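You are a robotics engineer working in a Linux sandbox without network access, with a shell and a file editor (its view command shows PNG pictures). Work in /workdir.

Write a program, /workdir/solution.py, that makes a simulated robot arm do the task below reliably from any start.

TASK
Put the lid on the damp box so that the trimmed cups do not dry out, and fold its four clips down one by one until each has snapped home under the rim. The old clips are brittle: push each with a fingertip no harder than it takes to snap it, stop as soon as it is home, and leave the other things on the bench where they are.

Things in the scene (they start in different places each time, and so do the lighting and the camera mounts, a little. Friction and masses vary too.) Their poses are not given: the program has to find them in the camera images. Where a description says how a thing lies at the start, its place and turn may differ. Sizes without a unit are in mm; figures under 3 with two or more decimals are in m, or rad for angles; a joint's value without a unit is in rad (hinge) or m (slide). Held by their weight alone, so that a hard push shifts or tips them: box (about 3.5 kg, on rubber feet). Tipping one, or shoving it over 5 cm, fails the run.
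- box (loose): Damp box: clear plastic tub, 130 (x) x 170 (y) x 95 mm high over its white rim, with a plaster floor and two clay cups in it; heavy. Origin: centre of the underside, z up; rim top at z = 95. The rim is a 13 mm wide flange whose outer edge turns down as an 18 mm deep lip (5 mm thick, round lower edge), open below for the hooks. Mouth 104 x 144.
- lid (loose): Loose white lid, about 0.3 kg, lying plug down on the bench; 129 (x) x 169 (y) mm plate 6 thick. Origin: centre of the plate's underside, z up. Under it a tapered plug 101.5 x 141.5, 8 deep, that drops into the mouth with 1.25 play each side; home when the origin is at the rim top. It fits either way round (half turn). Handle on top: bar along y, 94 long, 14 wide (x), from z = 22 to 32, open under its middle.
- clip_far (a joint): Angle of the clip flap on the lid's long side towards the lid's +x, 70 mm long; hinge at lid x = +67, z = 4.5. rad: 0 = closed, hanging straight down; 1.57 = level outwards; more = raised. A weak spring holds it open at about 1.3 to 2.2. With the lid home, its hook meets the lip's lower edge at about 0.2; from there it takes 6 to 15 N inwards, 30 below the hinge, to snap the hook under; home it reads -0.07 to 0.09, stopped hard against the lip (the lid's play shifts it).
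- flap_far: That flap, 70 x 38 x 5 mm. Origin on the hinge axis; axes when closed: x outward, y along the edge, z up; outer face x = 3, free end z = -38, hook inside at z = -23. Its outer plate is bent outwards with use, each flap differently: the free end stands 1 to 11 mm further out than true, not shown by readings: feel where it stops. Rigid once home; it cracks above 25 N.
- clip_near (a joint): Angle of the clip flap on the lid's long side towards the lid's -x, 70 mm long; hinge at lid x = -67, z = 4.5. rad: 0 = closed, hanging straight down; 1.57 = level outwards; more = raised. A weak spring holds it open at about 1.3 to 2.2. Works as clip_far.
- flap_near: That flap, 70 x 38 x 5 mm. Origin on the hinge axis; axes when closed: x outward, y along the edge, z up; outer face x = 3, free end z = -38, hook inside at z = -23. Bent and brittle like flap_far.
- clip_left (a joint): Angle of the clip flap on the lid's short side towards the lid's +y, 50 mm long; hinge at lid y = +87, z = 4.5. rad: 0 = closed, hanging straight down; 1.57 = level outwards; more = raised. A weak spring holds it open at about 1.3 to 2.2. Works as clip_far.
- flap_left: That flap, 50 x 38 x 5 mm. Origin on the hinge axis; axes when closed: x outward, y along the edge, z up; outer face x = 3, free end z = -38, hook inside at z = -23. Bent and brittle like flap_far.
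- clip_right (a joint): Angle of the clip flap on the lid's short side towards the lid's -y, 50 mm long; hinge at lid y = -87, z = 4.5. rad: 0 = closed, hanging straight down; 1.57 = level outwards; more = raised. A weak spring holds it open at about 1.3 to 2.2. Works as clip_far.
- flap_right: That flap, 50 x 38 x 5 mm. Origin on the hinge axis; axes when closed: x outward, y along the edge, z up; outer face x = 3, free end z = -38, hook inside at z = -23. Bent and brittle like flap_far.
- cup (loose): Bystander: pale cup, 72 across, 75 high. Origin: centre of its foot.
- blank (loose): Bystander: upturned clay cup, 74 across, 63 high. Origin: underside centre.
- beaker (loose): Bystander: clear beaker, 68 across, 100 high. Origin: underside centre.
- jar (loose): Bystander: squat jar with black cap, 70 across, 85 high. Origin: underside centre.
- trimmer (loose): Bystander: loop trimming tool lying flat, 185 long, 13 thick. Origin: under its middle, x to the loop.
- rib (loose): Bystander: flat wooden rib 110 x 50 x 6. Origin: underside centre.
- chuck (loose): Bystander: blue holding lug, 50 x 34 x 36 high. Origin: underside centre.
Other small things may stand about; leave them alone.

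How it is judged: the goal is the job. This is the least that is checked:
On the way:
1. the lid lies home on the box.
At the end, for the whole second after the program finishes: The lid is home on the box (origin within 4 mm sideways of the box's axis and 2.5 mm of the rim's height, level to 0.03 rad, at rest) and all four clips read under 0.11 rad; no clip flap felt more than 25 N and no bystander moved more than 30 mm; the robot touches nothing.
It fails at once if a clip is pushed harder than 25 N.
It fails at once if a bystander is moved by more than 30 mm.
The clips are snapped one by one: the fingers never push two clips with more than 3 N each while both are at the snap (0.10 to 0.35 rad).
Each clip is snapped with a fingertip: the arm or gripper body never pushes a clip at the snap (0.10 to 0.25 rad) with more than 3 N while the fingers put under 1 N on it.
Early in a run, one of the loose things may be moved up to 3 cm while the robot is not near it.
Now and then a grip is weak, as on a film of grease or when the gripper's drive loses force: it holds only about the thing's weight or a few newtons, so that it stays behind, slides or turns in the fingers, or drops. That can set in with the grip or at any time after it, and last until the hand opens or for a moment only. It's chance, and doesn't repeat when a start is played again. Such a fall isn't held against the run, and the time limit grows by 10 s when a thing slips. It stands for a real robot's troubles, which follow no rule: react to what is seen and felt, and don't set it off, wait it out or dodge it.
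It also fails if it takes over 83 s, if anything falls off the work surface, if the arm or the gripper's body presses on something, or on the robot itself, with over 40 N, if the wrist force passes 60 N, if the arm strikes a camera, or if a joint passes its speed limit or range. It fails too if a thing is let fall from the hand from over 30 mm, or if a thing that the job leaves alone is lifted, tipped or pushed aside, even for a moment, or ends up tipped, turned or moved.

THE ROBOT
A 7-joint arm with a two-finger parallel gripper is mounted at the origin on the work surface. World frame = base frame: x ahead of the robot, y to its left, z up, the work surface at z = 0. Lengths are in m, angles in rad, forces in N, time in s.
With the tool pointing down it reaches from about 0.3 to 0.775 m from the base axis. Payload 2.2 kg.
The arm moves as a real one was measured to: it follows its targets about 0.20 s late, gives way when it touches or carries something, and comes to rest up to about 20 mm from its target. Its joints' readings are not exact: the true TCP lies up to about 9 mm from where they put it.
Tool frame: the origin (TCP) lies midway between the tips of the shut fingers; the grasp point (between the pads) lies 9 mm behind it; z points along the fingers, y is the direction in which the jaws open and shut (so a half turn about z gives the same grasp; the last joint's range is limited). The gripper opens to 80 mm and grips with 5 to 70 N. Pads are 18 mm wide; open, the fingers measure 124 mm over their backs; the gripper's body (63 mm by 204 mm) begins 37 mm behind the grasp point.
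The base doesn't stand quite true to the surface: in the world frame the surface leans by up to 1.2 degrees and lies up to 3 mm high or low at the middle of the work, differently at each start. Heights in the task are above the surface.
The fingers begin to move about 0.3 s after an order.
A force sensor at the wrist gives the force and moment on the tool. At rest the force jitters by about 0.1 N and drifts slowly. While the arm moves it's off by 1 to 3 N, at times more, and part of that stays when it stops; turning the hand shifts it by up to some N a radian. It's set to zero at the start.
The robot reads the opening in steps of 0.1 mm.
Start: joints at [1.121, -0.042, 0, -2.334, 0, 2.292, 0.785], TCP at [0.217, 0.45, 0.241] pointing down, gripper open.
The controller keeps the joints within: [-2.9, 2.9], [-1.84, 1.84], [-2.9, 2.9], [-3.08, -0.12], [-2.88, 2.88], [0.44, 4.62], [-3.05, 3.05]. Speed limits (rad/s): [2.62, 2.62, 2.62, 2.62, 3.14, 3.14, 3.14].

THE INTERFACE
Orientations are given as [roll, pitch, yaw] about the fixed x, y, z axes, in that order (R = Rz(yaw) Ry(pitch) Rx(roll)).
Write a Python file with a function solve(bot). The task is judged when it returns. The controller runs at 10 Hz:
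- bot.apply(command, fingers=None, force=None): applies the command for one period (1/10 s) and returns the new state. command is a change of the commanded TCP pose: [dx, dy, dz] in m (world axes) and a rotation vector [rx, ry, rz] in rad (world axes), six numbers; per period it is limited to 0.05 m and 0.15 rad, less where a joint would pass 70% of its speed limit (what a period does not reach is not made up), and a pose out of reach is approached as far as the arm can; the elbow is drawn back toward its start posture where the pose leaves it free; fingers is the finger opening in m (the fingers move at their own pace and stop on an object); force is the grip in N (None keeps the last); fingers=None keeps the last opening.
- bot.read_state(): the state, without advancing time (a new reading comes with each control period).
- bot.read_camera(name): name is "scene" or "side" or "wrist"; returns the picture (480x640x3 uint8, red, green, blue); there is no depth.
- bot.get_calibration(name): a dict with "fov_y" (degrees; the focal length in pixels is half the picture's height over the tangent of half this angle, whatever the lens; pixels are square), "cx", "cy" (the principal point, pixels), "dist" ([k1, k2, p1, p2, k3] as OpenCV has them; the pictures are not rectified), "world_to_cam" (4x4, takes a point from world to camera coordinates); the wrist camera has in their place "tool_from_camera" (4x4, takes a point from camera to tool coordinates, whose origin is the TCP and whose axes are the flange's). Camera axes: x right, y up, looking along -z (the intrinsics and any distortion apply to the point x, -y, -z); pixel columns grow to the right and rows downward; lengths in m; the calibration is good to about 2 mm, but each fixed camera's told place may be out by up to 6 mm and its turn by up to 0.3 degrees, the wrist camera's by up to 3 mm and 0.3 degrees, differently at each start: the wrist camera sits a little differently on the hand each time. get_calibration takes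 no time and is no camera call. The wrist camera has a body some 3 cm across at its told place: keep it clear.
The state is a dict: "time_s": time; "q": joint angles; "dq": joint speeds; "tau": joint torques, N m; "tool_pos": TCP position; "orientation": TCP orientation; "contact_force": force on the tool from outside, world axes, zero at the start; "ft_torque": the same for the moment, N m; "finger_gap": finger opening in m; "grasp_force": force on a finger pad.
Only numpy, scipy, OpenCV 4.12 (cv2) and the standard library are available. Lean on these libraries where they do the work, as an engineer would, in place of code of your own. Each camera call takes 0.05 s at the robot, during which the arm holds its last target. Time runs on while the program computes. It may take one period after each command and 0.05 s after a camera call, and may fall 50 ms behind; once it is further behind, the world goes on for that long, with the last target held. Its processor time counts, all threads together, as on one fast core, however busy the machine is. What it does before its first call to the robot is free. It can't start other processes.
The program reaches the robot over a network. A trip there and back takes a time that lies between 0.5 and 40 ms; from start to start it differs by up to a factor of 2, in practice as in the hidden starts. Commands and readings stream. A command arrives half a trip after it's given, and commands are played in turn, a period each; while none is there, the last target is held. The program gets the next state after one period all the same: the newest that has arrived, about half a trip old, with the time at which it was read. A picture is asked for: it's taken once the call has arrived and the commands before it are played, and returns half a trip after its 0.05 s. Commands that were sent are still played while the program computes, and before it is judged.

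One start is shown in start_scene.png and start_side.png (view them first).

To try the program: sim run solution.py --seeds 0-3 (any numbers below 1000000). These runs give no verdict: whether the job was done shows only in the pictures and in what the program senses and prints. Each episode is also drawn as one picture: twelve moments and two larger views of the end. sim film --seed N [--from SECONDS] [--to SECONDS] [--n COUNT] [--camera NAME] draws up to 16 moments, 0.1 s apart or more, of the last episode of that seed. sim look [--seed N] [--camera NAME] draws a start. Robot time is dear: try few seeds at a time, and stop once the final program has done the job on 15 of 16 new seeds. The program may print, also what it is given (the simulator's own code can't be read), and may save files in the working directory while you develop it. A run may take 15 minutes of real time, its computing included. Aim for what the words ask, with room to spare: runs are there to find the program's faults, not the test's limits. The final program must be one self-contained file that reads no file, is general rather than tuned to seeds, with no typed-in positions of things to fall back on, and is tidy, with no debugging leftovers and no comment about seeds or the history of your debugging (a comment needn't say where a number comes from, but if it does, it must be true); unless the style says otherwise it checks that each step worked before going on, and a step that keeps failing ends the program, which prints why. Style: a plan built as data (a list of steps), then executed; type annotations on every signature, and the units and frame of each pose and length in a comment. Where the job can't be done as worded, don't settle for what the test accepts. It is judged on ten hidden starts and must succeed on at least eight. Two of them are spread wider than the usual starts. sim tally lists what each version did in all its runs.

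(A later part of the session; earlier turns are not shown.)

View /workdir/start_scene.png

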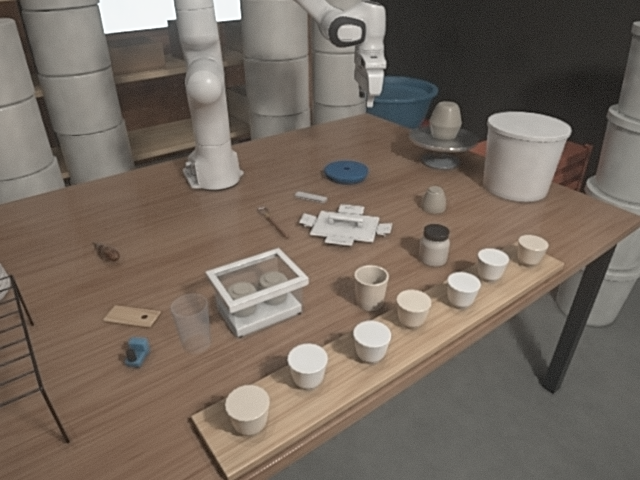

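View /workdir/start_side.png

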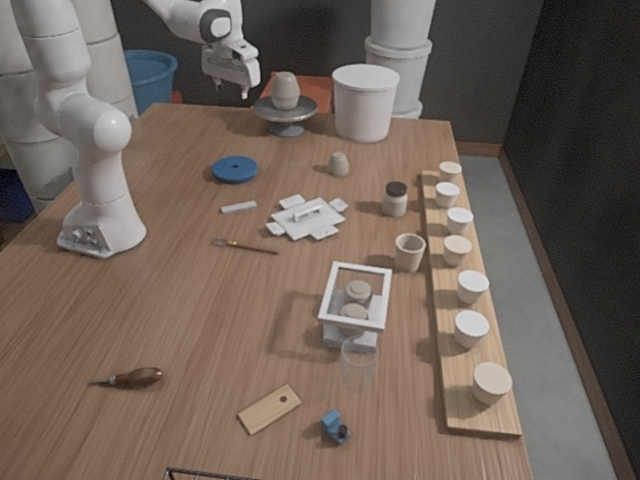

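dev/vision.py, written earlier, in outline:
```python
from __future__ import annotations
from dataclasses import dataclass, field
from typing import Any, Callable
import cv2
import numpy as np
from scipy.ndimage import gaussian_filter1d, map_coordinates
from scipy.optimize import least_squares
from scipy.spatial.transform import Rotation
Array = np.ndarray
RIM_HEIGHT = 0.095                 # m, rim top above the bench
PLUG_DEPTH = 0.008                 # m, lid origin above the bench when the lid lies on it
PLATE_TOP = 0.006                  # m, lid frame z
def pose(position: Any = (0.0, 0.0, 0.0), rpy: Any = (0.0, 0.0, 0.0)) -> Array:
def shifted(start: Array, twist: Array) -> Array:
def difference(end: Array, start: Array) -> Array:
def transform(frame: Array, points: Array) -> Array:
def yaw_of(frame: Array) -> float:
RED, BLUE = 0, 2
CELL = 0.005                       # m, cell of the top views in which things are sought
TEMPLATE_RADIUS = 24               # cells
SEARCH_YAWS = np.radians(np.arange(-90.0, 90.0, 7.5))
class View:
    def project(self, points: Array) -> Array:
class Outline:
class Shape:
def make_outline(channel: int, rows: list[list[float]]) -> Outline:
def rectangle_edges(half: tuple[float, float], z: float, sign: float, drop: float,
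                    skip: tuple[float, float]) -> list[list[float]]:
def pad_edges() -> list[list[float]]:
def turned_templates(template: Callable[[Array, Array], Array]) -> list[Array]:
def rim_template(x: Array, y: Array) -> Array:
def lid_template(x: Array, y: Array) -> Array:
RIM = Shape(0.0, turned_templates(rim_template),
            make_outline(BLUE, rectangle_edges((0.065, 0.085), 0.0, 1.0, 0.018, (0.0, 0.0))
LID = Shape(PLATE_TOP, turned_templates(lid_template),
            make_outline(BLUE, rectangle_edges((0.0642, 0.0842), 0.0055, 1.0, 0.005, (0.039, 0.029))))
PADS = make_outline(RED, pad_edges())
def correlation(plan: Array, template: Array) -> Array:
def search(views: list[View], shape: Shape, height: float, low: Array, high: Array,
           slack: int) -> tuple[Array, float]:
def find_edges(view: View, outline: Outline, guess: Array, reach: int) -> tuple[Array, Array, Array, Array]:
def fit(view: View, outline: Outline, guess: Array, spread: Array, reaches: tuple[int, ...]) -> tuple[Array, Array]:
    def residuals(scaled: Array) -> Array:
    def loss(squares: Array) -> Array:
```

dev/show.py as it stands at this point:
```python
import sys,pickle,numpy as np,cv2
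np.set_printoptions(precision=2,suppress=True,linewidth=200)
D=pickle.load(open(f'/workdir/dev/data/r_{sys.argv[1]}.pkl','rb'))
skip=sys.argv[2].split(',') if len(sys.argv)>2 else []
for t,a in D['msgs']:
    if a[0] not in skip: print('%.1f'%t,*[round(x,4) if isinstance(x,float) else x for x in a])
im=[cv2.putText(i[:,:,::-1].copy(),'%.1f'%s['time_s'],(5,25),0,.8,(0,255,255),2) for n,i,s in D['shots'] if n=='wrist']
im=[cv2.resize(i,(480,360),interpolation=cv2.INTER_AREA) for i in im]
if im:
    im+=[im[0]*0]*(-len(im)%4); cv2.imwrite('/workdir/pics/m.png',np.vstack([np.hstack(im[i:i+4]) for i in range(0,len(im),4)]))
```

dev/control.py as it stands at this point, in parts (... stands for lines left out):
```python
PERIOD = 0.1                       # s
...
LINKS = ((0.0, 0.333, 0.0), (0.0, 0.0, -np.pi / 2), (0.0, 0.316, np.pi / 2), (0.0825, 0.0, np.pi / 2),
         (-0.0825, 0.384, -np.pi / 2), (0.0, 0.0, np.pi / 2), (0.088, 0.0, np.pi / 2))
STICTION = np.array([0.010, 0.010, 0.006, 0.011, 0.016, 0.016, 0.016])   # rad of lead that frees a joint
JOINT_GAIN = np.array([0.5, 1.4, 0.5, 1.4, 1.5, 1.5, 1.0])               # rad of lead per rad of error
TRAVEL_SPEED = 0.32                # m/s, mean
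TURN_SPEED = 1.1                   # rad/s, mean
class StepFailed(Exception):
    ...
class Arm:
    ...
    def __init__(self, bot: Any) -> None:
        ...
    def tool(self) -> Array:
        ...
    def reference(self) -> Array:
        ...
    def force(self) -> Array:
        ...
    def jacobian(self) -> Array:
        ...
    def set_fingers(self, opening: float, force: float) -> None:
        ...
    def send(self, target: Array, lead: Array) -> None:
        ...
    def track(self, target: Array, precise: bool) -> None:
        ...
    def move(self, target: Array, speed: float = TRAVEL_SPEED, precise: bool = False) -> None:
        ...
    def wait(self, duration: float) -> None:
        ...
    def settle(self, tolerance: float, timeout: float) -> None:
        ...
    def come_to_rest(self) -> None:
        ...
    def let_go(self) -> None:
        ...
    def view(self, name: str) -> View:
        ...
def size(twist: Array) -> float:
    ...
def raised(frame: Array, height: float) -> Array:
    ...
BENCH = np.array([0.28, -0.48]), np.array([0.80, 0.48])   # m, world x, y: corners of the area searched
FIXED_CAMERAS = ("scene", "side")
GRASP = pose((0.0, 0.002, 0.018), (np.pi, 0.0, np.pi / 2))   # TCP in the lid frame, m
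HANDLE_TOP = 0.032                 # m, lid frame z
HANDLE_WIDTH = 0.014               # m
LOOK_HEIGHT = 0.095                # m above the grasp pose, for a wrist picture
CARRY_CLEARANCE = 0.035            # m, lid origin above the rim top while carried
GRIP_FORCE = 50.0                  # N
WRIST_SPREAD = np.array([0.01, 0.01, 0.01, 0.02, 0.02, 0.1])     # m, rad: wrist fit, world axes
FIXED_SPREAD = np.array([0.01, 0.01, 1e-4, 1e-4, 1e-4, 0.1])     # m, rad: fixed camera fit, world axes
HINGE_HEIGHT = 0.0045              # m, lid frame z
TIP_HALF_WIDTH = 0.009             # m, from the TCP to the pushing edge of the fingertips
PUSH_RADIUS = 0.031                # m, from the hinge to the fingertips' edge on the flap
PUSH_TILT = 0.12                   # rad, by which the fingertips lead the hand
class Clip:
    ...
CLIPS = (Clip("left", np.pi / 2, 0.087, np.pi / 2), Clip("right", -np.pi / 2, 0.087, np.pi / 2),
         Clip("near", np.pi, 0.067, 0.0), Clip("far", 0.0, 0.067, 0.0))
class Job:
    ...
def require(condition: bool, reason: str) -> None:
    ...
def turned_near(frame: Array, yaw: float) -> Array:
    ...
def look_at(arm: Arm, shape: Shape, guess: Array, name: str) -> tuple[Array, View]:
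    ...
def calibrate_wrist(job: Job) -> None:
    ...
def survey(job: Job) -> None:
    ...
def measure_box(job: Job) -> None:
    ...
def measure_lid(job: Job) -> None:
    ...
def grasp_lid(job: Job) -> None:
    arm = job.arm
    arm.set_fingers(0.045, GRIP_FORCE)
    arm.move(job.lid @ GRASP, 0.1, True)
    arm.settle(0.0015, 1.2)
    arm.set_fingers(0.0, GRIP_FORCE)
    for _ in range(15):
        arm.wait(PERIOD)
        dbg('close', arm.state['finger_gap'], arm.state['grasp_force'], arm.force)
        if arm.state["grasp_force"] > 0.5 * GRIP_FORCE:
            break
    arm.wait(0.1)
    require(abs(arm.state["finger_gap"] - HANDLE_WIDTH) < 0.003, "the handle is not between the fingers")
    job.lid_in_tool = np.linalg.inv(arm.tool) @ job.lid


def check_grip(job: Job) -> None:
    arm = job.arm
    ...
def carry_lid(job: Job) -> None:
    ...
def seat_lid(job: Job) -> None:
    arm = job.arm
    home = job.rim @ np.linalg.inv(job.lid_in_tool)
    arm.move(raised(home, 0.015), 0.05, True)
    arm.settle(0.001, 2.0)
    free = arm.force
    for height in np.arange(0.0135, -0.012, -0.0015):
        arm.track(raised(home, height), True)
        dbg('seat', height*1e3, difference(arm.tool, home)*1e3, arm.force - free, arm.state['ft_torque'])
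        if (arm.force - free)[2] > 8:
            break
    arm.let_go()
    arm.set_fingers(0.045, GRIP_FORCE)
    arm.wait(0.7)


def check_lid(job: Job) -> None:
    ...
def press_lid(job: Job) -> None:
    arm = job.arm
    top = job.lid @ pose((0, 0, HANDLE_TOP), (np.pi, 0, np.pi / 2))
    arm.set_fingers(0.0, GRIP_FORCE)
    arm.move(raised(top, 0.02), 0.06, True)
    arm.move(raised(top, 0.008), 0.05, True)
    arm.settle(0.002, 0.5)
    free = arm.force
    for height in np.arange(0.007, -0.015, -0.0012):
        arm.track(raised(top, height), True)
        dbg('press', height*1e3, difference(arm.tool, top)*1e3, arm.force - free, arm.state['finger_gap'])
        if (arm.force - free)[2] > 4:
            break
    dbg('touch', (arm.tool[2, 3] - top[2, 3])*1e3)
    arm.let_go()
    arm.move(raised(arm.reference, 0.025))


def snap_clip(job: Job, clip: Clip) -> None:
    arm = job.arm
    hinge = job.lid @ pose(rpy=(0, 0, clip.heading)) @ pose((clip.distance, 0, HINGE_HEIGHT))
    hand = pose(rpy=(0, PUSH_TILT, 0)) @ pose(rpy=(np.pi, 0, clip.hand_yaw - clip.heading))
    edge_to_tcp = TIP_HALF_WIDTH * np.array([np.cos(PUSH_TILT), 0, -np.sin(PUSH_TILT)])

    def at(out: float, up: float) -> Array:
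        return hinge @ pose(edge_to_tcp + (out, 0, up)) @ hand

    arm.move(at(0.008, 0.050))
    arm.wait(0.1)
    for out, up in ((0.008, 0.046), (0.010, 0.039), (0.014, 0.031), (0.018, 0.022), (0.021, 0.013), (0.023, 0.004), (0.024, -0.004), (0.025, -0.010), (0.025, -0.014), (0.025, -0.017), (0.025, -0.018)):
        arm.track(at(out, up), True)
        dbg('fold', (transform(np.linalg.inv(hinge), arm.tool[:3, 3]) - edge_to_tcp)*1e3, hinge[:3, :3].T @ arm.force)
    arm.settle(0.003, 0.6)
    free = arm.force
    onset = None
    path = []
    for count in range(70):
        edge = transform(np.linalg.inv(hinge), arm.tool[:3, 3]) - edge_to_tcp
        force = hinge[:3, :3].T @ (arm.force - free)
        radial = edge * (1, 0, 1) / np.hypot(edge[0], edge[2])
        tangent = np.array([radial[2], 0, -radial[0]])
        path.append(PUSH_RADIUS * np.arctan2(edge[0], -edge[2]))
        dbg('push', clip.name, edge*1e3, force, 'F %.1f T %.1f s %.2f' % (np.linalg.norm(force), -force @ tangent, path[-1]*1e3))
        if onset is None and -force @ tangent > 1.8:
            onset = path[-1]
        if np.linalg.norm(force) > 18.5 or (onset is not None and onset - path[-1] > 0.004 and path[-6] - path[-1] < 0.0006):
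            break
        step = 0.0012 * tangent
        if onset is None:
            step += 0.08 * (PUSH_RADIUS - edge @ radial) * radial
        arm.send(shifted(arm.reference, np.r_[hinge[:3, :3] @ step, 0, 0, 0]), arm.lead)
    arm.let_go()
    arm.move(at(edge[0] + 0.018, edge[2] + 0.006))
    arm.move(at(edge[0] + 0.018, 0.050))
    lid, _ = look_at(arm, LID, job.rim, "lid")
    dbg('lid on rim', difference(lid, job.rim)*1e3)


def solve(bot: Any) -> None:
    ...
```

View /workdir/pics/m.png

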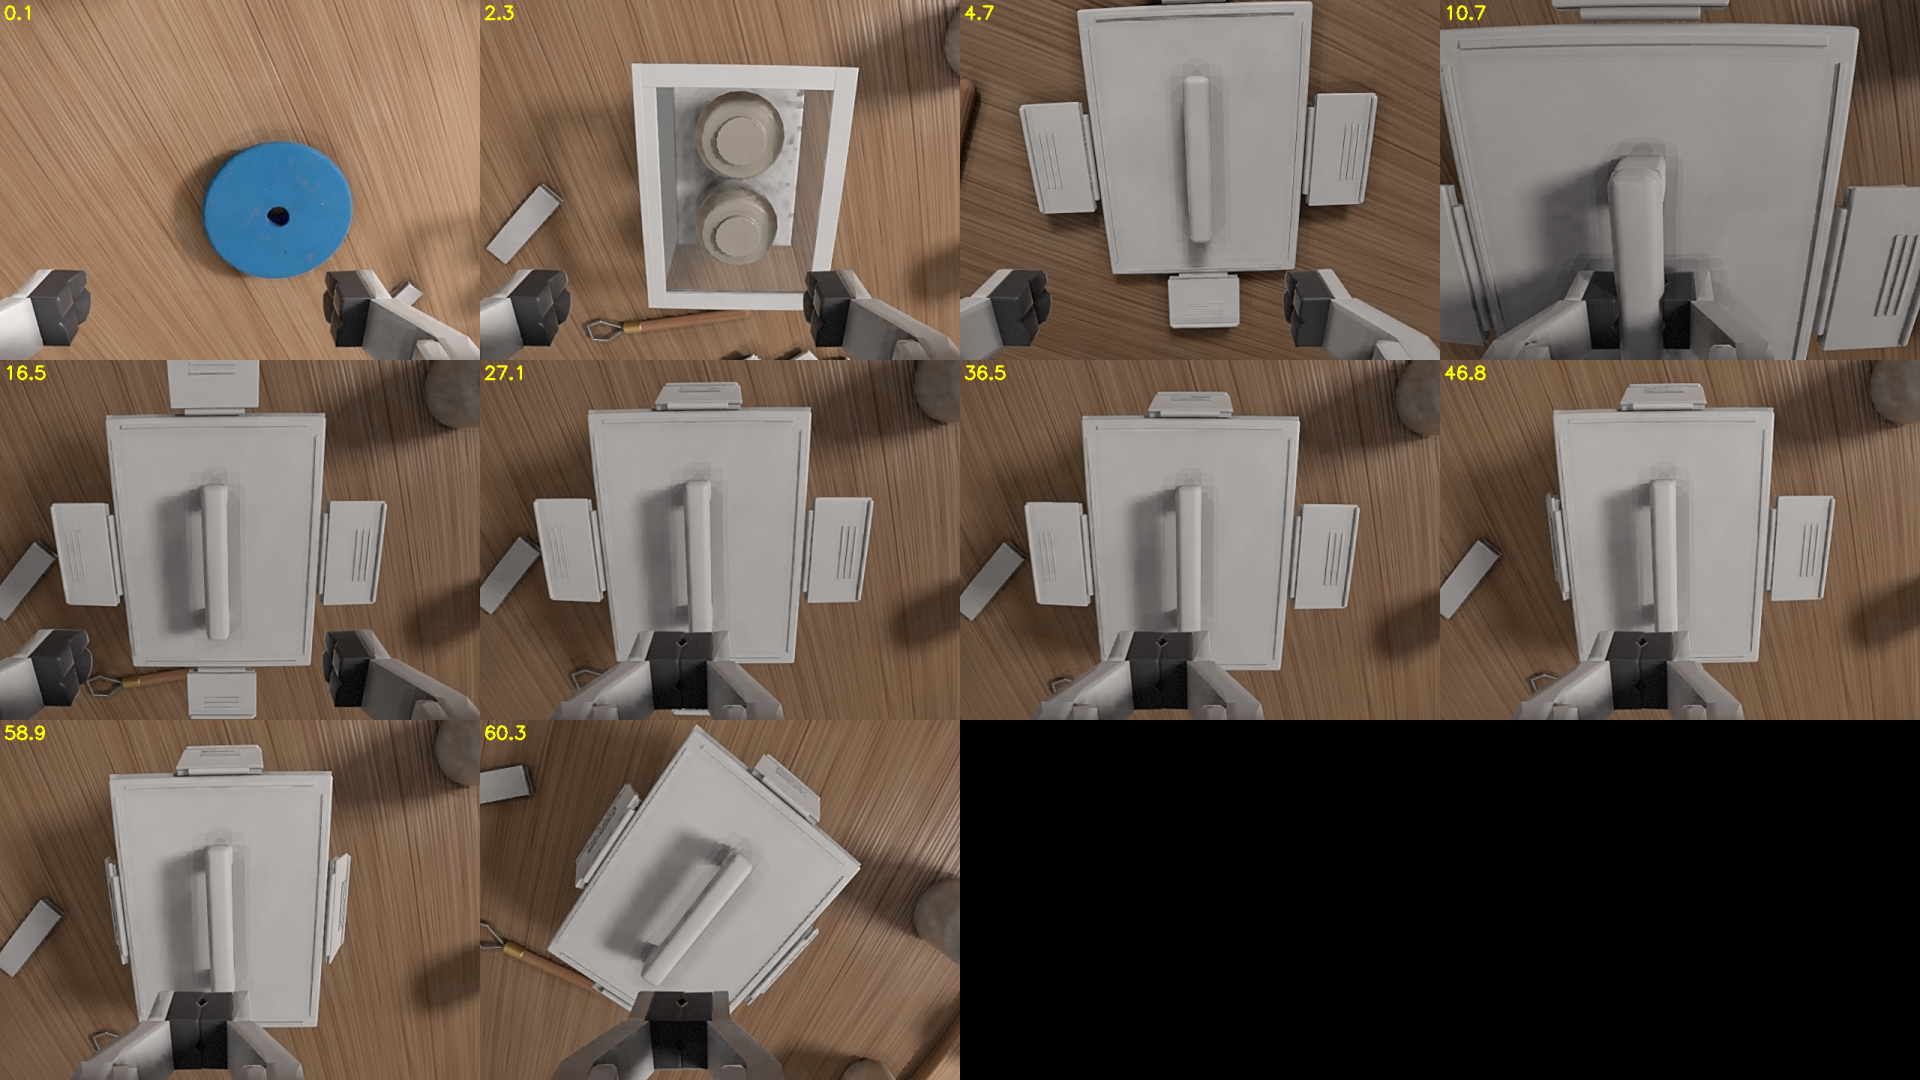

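```bash
cd /workdir; cat > dev/a6.py <<'E'
import sys,pickle,glob; sys.path.insert(0,'dev')
from vision import *
np.set_printoptions(precision=2,suppress=True,linewidth=200)
D=pickle.load(open('dev/data/r_324541.pkl','rb'))
W=[(i,s) for n,i,s in D['shots'] if n=='wrist']; M=pose((.00149,-.00092,.00101))
V=[make_view(i,D['cal']['wrist'],pose(s['tool_pos'],s['orientation'])@M) for i,s in W]
def desc(T): return np.r_[T[:3,3]*1e3,np.degrees(Rotation.from_matrix(T[:3,:3]).as_euler('xyz'))].round(2)
rim=pose((.5147,.1731,.1038),np.radians((.2,0,-16.1))); S=np.array([.01,.01,.01,.02,.02,.1])
outer=make_outline(2,rectangle_edges((0.065, 0.085), 0.0, 1.0, 0.018, (0.0, 0.0)))
for o in(RIM.outline,outer):
  T,q=fit(V[1],o,rim,S,(4,2,2)); print(desc(T),q)
  v=V[1]; p,rays,nn,sd=find_edges(v,RIM.outline,T,4); L=transform(np.linalg.inv(v.camera)@T,p); m=429*np.sum((L[:,:2]/L[:,2:]-rays)*nn,1)
  inner=(np.abs(p[:,0])<.06)&(np.abs(p[:,1])<.08)&((np.abs(p[:,0])==.052)|(np.abs(p[:,1])==.072))
  print([np.median(m[(sd==k)&(inner==j)]).round(2) for j in(0,1) for k in range(4)])
print(transform(np.linalg.inv(rim),V[1].camera[:3,3]))
ims=[]
for k in(1,4):
    im=cv2.resize(W[k][0][:,:,::-1],None,fx=3,fy=3,interpolation=cv2.INTER_CUBIC)
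    for p in V[k].project(transform(T,RIM.outline.points))[::2]: cv2.circle(im,(int(p[0]*3+1.5),int(p[1]*3+1.5)),1,(0,0,255),-1)
    ims.append(im[150:1300,500:1560] if k==1 else im[150:1300,380:1360])
cv2.imwrite('pics/m.png',np.hstack(ims))
E
python3 dev/a6.py
```

View /workdir/pics/m.png

```text
[514.72 173.12 103.8    0.24   0.01 -16.13] [0.85 0.55 1.   0.65]
[np.float64(0.02), np.float64(-0.21), np.float64(0.17), np.float64(-0.13), np.float64(0.01), np.float64(-1.23), np.float64(0.21), np.float64(-3.46)]
[514.6  173.09 103.9    0.27  -0.13 -16.12] [0.82 1.   1.   0.92]
[np.float64(-0.01), np.float64(-0.0), np.float64(0.01), np.float64(0.04), np.float64(0.08), np.float64(-1.45), np.float64(0.41), np.float64(-3.6)]
[-0.01  0.08  0.19]
```

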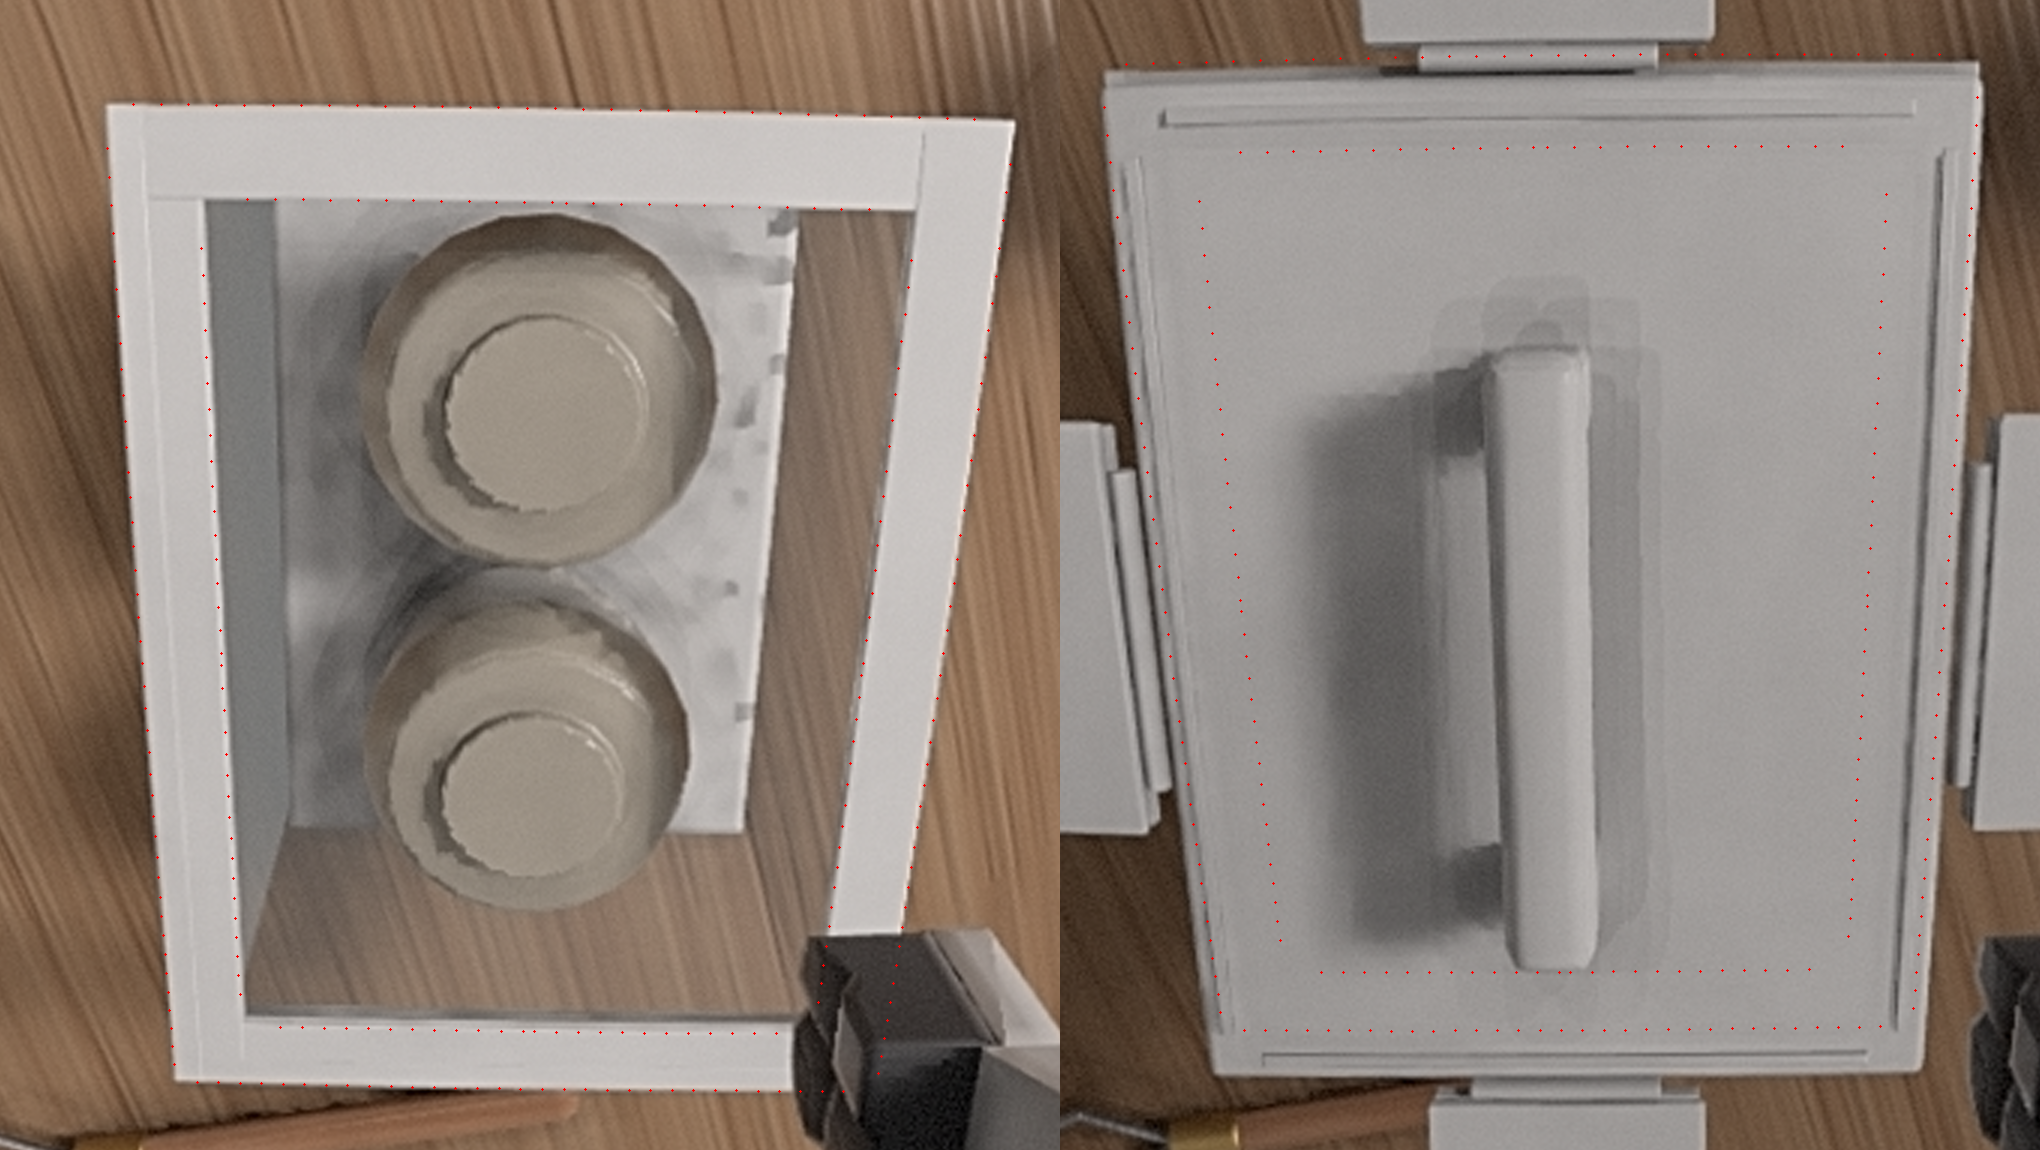

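```bash
cd /workdir; python3 - <<'E'
s=open('dev/control.py').read()
a=s.index("    arm.settle(0.001, 2.0)"); b=s.index("    arm.let_go()\n    arm.set_fingers(0.045")
s=s[:a]+'''    arm.settle(0.0015, 1.2)
    free = arm.force
    for height in np.arange(0.0135, -0.012, -0.0015):
        arm.track(raised(home, height), True)
        dbg('seat', height*1e3, difference(arm.tool, home)*1e3, arm.force - free, arm.state['ft_torque'])
        if (arm.force - free)[2] > 3.5:
            break
    lead = arm.lead.copy()
    for u in np.linspace(0, 1, 22):
        lead[2] -= 0.0003 * np.clip(6.0 - (arm.force - free)[2], -4, 4)
        radius = 0.009 * min(1.0, 6 * u, 6 * (1 - u))
        arm.send(arm.reference, lead + radius * np.array([np.cos(10 * u), np.sin(10 * u), 0, 0, 0, 0]))
        dbg('rub', difference(arm.tool, home)*1e3, arm.force - free, arm.state['ft_torque'])
'''+s[b:]
s=s.replace("""    lid, _ = look_at(arm, LID, job.rim, "lid")
    dbg('lid on rim', difference(lid, job.rim)*1e3)
""","""    if clip.name in ('far',):
        arm.set_fingers(0.08, 20)
        arm.move(raised(job.rim @ GRASP, LOOK_HEIGHT)); arm.come_to_rest()
        lid, q = fit(arm.view('wrist'), LID.outline, job.lid, WRIST_SPREAD, (8, 3, 2))
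        dbg('lid on rim', difference(lid, job.rim)*1e3, q)
        arm.view('scene'); arm.view('side')
""")
s=s.replace("""        if onset is None and -force""","""        if onset is None and -force""").replace("""        dbg('push', clip""","""        if count > 3 and np.linalg.norm(force) > 0.9 or onset: dbg('push', clip""")
open('dev/control.py','w').write(s)
E
cat dev/vision.py dev/control.py dev/rec.py > dev/try.py; sim run dev/try.py --seeds 0 && python3 dev/show.py 324541 close,press,fold
```

View /workdir/pics/m.png

```text
seed 0: ran (53.62 s, 0.45 s of it while the program computed)
  peaks (forces smoothed over 0.04 s; joint_speed as a share of its limit): {'wrist_N': 9.23, 'joint_speed': 0.64}
  printed:
    key 324541 t 52.1083
seed 0 drawn, picture: /workdir/pics/film_18_0.png
1 run
0.0 pads [-1.49  0.92 -1.01] [1.  1.  1.  1.  0.3 0.9]
0.0 survey [500. 190.  95.   0.   0. -15.] 0.6203 [ 475.  -140.     8.     0.     0.   -67.5] 0.884
2.3 look box 0.7398 [0.85 0.55 1.   0.63] [514.7 173.1 103.8   0.2  -0.  -16.1]
4.6 look lid 0.812 [1.  1.  0.5 1. ] [ 494.4 -137.5   11.3    0.1    0.4  -65.7]
7.0 settle 11 [ 0.11 -0.21  1.69 -5.29 -4.42 -5.23]
10.6 in hand [  -2.    -0.1   16.1 -179.9    0.3   90.3] [  -1.3   -0.    16.1 -179.7    0.3   90.1] [0.52 0.24 0.97 0.  ] [-0.38  0.28 -3.31] 0.0135
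12.4 settle 11 [ 0.74  0.44  2.01  4.91 -6.18  1.38]
12.5 seat 13.5 [-0.74 -0.49 12.94 -5.58  6.07 -1.19] [-0.13 -0.06  0.52] [-0.02 -0.01  0.  ]
12.6 seat 12.0 [-0.63 -0.63 12.93 -6.17  5.64 -1.29] [ 0.11 -0.11  0.45] [-0.   -0.01  0.  ]
12.7 seat 10.5 [-0.42 -0.68 12.72 -6.43  4.7  -1.36] [ 0.06 -0.22  0.45] [-0.01 -0.02  0.  ]
12.8 seat 9.0 [-0.33 -0.57 11.55 -5.86  4.57 -1.58] [ 0.02 -0.01  0.32] [-0.   -0.02 -0.01]
12.9 seat 7.5 [-0.46 -0.41  9.62 -5.07  5.57 -1.68] [-0.07 -0.09  0.59] [-0.01 -0.02 -0.  ]
13.0 seat 6.0 [-0.68 -0.37  7.23 -4.88  6.94 -1.4 ] [ 0.27 -0.43  0.43] [-0.01 -0.02 -0.  ]
13.1 seat 4.5 [-0.69 -0.46  5.02 -5.14  7.34 -0.98] [ 0.35 -0.22  0.17] [-0.01 -0.02 -0.  ]
13.2 seat 3.0 [-0.43 -0.29  3.91 -5.17  6.02 -0.46] [-0.68 -0.2   1.55] [-0.14  0.13 -0.06]
13.3 seat 1.5 [-0.   -0.17  4.05 -5.11  3.97 -0.45] [-0.58 -0.43  0.98] [-0.13  0.1  -0.04]
13.4 seat 0.0 [ 0.41 -0.12  4.   -4.36  2.19 -1.18] [-0.   -0.21  0.66] [0.01 0.   0.01]
13.5 seat -1.5 [ 0.19 -0.13  2.52 -3.54  2.77 -1.28] [-0.4  -0.2   0.81] [-0.   -0.01  0.  ]
13.6 seat -3.0 [-0.39 -0.01 -0.42 -3.24  4.69 -0.4 ] [-0.37 -0.54  1.84] [-0.03  0.03  0.02]
13.7 seat -4.5 [-0.5   0.05 -1.36 -3.53  4.8  -0.15] [-3.47 -1.37  8.04] [-0.21  0.56 -0.01]
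13.8 rub [-0.44  0.04 -1.32 -4.01  4.38  0.03] [-4.55 -1.68  8.69] [-0.23  0.79 -0.01]
13.9 rub [-0.45  0.03 -1.33 -4.51  4.27  0.11] [-4.45 -1.63  8.43] [-0.23  0.76 -0.01]
14.0 rub [-0.18  0.15 -1.24 -4.39  2.88  0.06] [-1.73 -0.78  3.49] [-0.05  0.15 -0.01]
14.1 rub [ 0.14  0.42 -1.2  -4.27  1.12  0.39] [-0.6  -1.4   2.66] [-0.2   0.01 -0.03]
14.2 rub [ 0.22  1.19 -1.22 -4.23 -0.44  1.81] [-0.07 -1.62  2.98] [-0.27 -0.09 -0.02]
14.3 rub [ 0.09  2.39 -1.24 -4.25 -1.73  3.96] [-0.45 -2.97  4.91] [-0.45  0.06 -0.03]
14.4 rub [ 0.07  2.32 -1.33 -4.74 -2.2   3.98] [-1.52 -3.13  8.58] [-0.54  0.29 -0.02]
14.5 rub [ 0.04  2.28 -1.35 -3.74 -4.01  3.11] [-0.24 -1.51  7.93] [-0.2   0.08  0.  ]
14.6 rub [ 0.09  2.24 -1.33 -1.66 -6.83  1.86] [0.41 0.38 7.2 ] [ 0.17 -0.02  0.03]
14.7 rub [ 0.13  2.17 -1.34  0.58 -7.71  2.18] [-0.17  2.21  6.57] [0.51 0.13 0.02]
14.8 rub [ 0.16  2.07 -1.34  2.51 -7.02  2.88] [-0.76  3.05  6.85] [ 0.65  0.25 -0.  ]
14.9 rub [ 0.41  1.31 -1.35  3.35 -6.68  3.36] [-1.16  2.91  6.92] [ 0.62  0.31 -0.  ]
15.0 rub [ 0.76  0.54 -1.3   3.95 -6.65  3.43] [-2.58  3.26  6.19] [ 0.65  0.6  -0.  ]
15.1 rub [ 0.81  0.59 -1.24  4.12 -6.73  3.55] [-3.45  2.    5.28] [ 0.39  0.77 -0.01]
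15.2 rub [ 0.83  0.67 -1.22  4.01 -6.85  3.73] [-3.85  0.41  5.03] [ 0.05  0.86 -0.01]
15.3 rub [ 0.84  0.77 -1.19  3.54 -7.1   4.11] [-3.75 -1.68  5.42] [-0.34  0.86 -0.01]
15.4 rub [ 0.78  0.85 -1.24  2.82 -7.23  4.58] [-3.62 -3.41  6.53] [-0.7   0.84 -0.01]
15.5 rub [ 0.77  0.9  -1.24  2.12 -7.48  4.99] [-3.66 -4.81  7.48] [-0.96  0.84 -0.02]
15.6 rub [ 0.75  0.93 -1.26  1.5  -7.64  5.26] [-3.83 -5.41  8.78] [-1.06  0.86 -0.03]
15.7 rub [ 0.71  0.85 -1.27  1.13 -7.7   5.3 ] [-1.93 -3.87  7.87] [-0.74  0.53 -0.04]
15.8 rub [ 0.72  0.77 -1.28  1.03 -7.7   5.18] [-2.14 -1.98  6.88] [-0.38  0.52 -0.05]
15.9 rub [ 0.73  0.74 -1.28  1.   -7.72  5.18] [-2.34 -0.96  7.12] [-0.15  0.58 -0.05]
17.8 look lid 0.8771 [1.   0.95 1.   1.  ] [515.9 172.1 103.1  -0.2  -0.3 -16.1]
17.8 lid on rim [ 1.15 -1.   -0.71 -8.46 -2.88 -0.05]
19.9 settle 4 [-0.65 -1.11 -0.8  -6.77  1.1   2.76]
21.0 touch 1.1637
23.9 settle 4 [-1.16 -0.55 -1.4  -1.49 -3.23 -3.61]
24.6 push left [ 22.    -1.99 -21.17] [0.57 0.15 0.89] F 1.1 T 1.0 s 24.94
24.8 push left [ 20.84  -2.01 -22.51] [0.38 0.84 0.76] F 1.2 T 0.8 s 23.15
24.9 push left [ 20.07  -2.05 -23.35] [0.38 0.73 0.72] F 1.1 T 0.8 s 22.01
25.0 push left [ 19.3   -2.1  -24.19] [0.32 0.62 1.23] F 1.4 T 1.0 s 20.88
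25.1 push left [ 19.13  -2.19 -24.54] [0.76 0.59 1.43] F 1.7 T 1.5 s 20.53
25.2 push left [ 19.12  -2.23 -24.75] [1.05 0.53 2.18] F 2.5 T 2.2 s 20.39
25.3 push left [ 18.89  -2.33 -25.08] [1.13 0.62 2.61] F 2.9 T 2.5 s 20.01
25.4 push left [ 18.72  -2.37 -25.43] [1.7  0.82 2.67] F 3.3 T 3.0 s 19.68
25.5 push left [ 18.53  -2.44 -25.76] [1.55 0.64 3.14] F 3.6 T 3.1 s 19.33
25.6 push left [ 18.32  -2.52 -26.1 ] [1.79 0.7  3.41] F 3.9 T 3.4 s 18.98
25.7 push left [ 18.11  -2.59 -26.45] [1.79 1.31 4.05] F 4.6 T 3.8 s 18.61
25.8 push left [ 17.81  -2.65 -26.83] [2.3  0.95 4.01] F 4.7 T 4.1 s 18.17
25.9 push left [ 17.45  -2.71 -27.29] [2.4  1.13 4.41] F 5.2 T 4.4 s 17.64
26.0 push left [ 16.98  -2.77 -27.79] [2.42 0.99 4.38] F 5.1 T 4.4 s 17.00
26.1 push left [ 16.21  -2.83 -28.46] [2.32 0.53 4.41] F 5.0 T 4.2 s 16.05
26.2 push left [ 14.73  -2.85 -29.49] [1.37 0.32 2.04] F 2.5 T 2.1 s 14.36
26.3 push left [ 13.19  -2.98 -30.8 ] [2.95 0.68 3.37] F 4.5 T 4.0 s 12.54
26.4 push left [ 13.27  -3.02 -31.  ] [2.87 0.79 3.72] F 4.8 T 4.1 s 12.54
26.5 push left [ 13.26  -3.05 -31.2 ] [3.22 0.89 4.27] F 5.4 T 4.6 s 12.46
26.6 push left [ 13.26  -3.12 -31.41] [3.39 0.93 4.86] F 6.0 T 5.0 s 12.38
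26.7 push left [ 13.28  -3.2  -31.57] [3.78 1.14 4.96] F 6.3 T 5.4 s 12.35
26.8 push left [ 13.28  -3.26 -31.8 ] [3.95 1.23 5.34] F 6.8 T 5.7 s 12.26
30.4 settle 3 [ 1.97 -0.32 -2.05 -0.41 -3.32  2.63]
32.2 push right [ 12.91  -2.31 -29.19] [ 1.2  -0.6   1.53] F 2.0 T 1.7 s 12.91
32.3 push right [ 12.72  -2.31 -29.29] [ 1.62 -0.45  1.36] F 2.2 T 2.0 s 12.70
32.4 push right [ 12.52  -2.3  -29.37] [ 1.65 -0.95  1.82] F 2.6 T 2.2 s 12.50
32.5 push right [ 12.2   -2.29 -29.53] [ 2.2  -0.93  1.9 ] F 3.0 T 2.8 s 12.15
32.6 push right [ 11.83  -2.27 -29.73] [ 2.92 -0.93  2.35] F 3.9 T 3.6 s 11.74
32.7 push right [ 11.47  -2.27 -29.92] [ 3.09 -1.08  2.39] F 4.1 T 3.7 s 11.35
32.8 push right [ 11.07  -2.26 -30.11] [ 3.32 -1.2   2.73] F 4.5 T 4.1 s 10.92
32.9 push right [ 10.6   -2.28 -30.36] [ 3.75 -1.36  2.8 ] F 4.9 T 4.5 s 10.42
33.0 push right [  9.98  -2.26 -30.62] [ 3.92 -1.54  2.9 ] F 5.1 T 4.6 s 9.77
33.1 push right [  9.14  -2.28 -30.99] [ 3.45 -1.24  2.84] F 4.6 T 4.1 s 8.89
33.2 push right [  7.58  -2.32 -31.54] [ 1.65 -0.33  1.37] F 2.2 T 1.9 s 7.31
33.3 push right [  5.84  -2.2  -32.3 ] [ 4.43 -1.67  4.66] F 6.6 T 5.2 s 5.54
33.4 push right [  5.96  -2.11 -32.32] [ 4.29 -1.16  3.22] F 5.5 T 4.8 s 5.66
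33.5 push right [  5.89  -2.15 -32.33] [ 4.77 -1.52  3.68] F 6.2 T 5.4 s 5.59
33.6 push right [  5.83  -2.13 -32.33] [ 5.49 -1.48  3.93] F 6.9 T 6.1 s 5.53
33.7 push right [  5.75  -2.12 -32.33] [ 6.08 -1.65  4.15] F 7.5 T 6.7 s 5.46
33.8 push right [  5.7   -2.14 -32.36] [ 6.49 -1.73  4.34] F 8.0 T 7.1 s 5.40
37.9 settle 3 [  1.45   1.03  -1.88   3.91  -2.84 -12.81]
39.7 push near [ 13.6    1.59 -29.12] [0.7  0.12 0.97] F 1.2 T 1.0 s 13.55
39.8 push near [ 13.11   1.5  -29.38] [1.46 0.63 1.58] F 2.2 T 2.0 s 13.01
39.9 push near [ 12.83   1.51 -29.46] [1.82 0.52 2.08] F 2.8 T 2.5 s 12.73
40.0 push near [ 12.54   1.48 -29.59] [2.22 0.49 1.95] F 3.0 T 2.8 s 12.43
40.1 push near [ 12.08   1.5  -29.77] [2.6  0.5  2.26] F 3.5 T 3.3 s 11.95
40.2 push near [ 11.53   1.54 -29.99] [2.71 0.59 2.46] F 3.7 T 3.4 s 11.38
40.3 push near [ 10.88   1.49 -30.19] [2.88 0.63 2.41] F 3.8 T 3.5 s 10.72
40.4 push near [ 10.01   1.52 -30.48] [2.91 0.49 2.45] F 3.8 T 3.5 s 9.84
40.5 push near [  8.66   1.56 -30.86] [1.6  0.38 1.44] F 2.2 T 1.9 s 8.48
40.6 push near [  7.25   1.43 -31.51] [4.56 0.67 3.83] F 6.0 T 5.3 s 7.02
40.7 push near [  7.46   1.15 -31.97] [3.95 0.72 3.33] F 5.2 T 4.6 s 7.11
40.8 push near [  7.37   1.09 -32.17] [4.7  0.93 3.94] F 6.2 T 5.5 s 6.98
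40.9 push near [  7.31   1.09 -32.14] [5.43 0.91 4.  ] F 6.8 T 6.2 s 6.94
41.0 push near [  7.26   1.09 -32.17] [6.21 1.03 4.6 ] F 7.8 T 7.1 s 6.88
41.1 push near [  7.2    1.08 -32.18] [6.73 1.28 5.21] F 8.6 T 7.7 s 6.83
44.7 settle 4 [-1.56 -0.55 -1.34 -3.27 -0.26 -3.79]
46.9 push far [ 10.61   2.93 -33.87] [0.82 0.31 0.88] F 1.2 T 1.0 s 9.41
47.0 push far [ 10.58   3.02 -34.21] [1.11 0.08 0.92] F 1.4 T 1.3 s 9.30
47.1 push far [ 10.46   3.08 -34.56] [ 1.35 -0.04  0.76] F 1.6 T 1.5 s 9.11
47.2 push far [ 10.21   3.13 -35.06] [1.63 0.2  0.71] F 1.8 T 1.8 s 8.79
47.3 push far [  9.96   3.24 -35.53] [2.19 0.3  1.13] F 2.5 T 2.4 s 8.47
47.4 push far [  9.7    3.29 -35.8 ] [2.38 0.05 1.43] F 2.8 T 2.7 s 8.20
47.5 push far [  9.46   3.29 -35.75] [ 2.95 -0.09  1.02] F 3.1 T 3.1 s 8.02
47.6 push far [  9.18   3.31 -35.81] [3.04 0.16 0.87] F 3.2 T 3.2 s 7.78
47.7 push far [  8.91   3.33 -35.89] [3.45 0.1  0.96] F 3.6 T 3.6 s 7.55
47.8 push far [  8.63   3.3  -35.99] [4.48 0.01 1.19] F 4.6 T 4.6 s 7.30
47.9 push far [  8.28   3.36 -36.05] [4.84 0.35 0.92] F 4.9 T 4.9 s 7.00
48.0 push far [  7.94   3.36 -36.14] [4.77 0.38 0.85] F 4.9 T 4.8 s 6.71
48.1 push far [  7.49   3.41 -36.26] [5.4  0.29 0.77] F 5.5 T 5.4 s 6.32
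48.2 push far [  6.96   3.42 -36.4 ] [5.64 0.07 0.99] F 5.7 T 5.7 s 5.85
48.3 push far [  6.23   3.42 -36.59] [5.66 0.11 1.09] F 5.8 T 5.8 s 5.23
48.4 push far [  5.09   3.46 -36.84] [5.06 0.66 1.05] F 5.2 T 5.2 s 4.25
48.5 push far [  2.59   3.53 -37.38] [ 1.79 -0.29  1.39] F 2.3 T 1.9 s 2.15
48.6 push far [  1.39   3.54 -37.58] [ 5.93  0.73 -0.46] F 6.0 T 5.9 s 1.15
48.7 push far [  1.36   3.57 -37.65] [6.07 0.5  0.34] F 6.1 T 6.1 s 1.12
48.8 push far [  1.32   3.56 -37.67] [6.38 0.7  0.34] F 6.4 T 6.4 s 1.09
48.9 push far [  1.26   3.58 -37.66] [7.25 0.71 0.26] F 7.3 T 7.3 s 1.04
49.0 push far [  1.23   3.61 -37.64] [7.67 1.02 0.28] F 7.7 T 7.7 s 1.01
49.1 push far [  1.2    3.62 -37.61] [8.45 0.67 0.3 ] F 8.5 T 8.5 s 0.99
52.1 lid on rim [ 1.33 -1.41 -0.89 -8.58 -4.15  1.16] [1. 1. 1. 1.]
```

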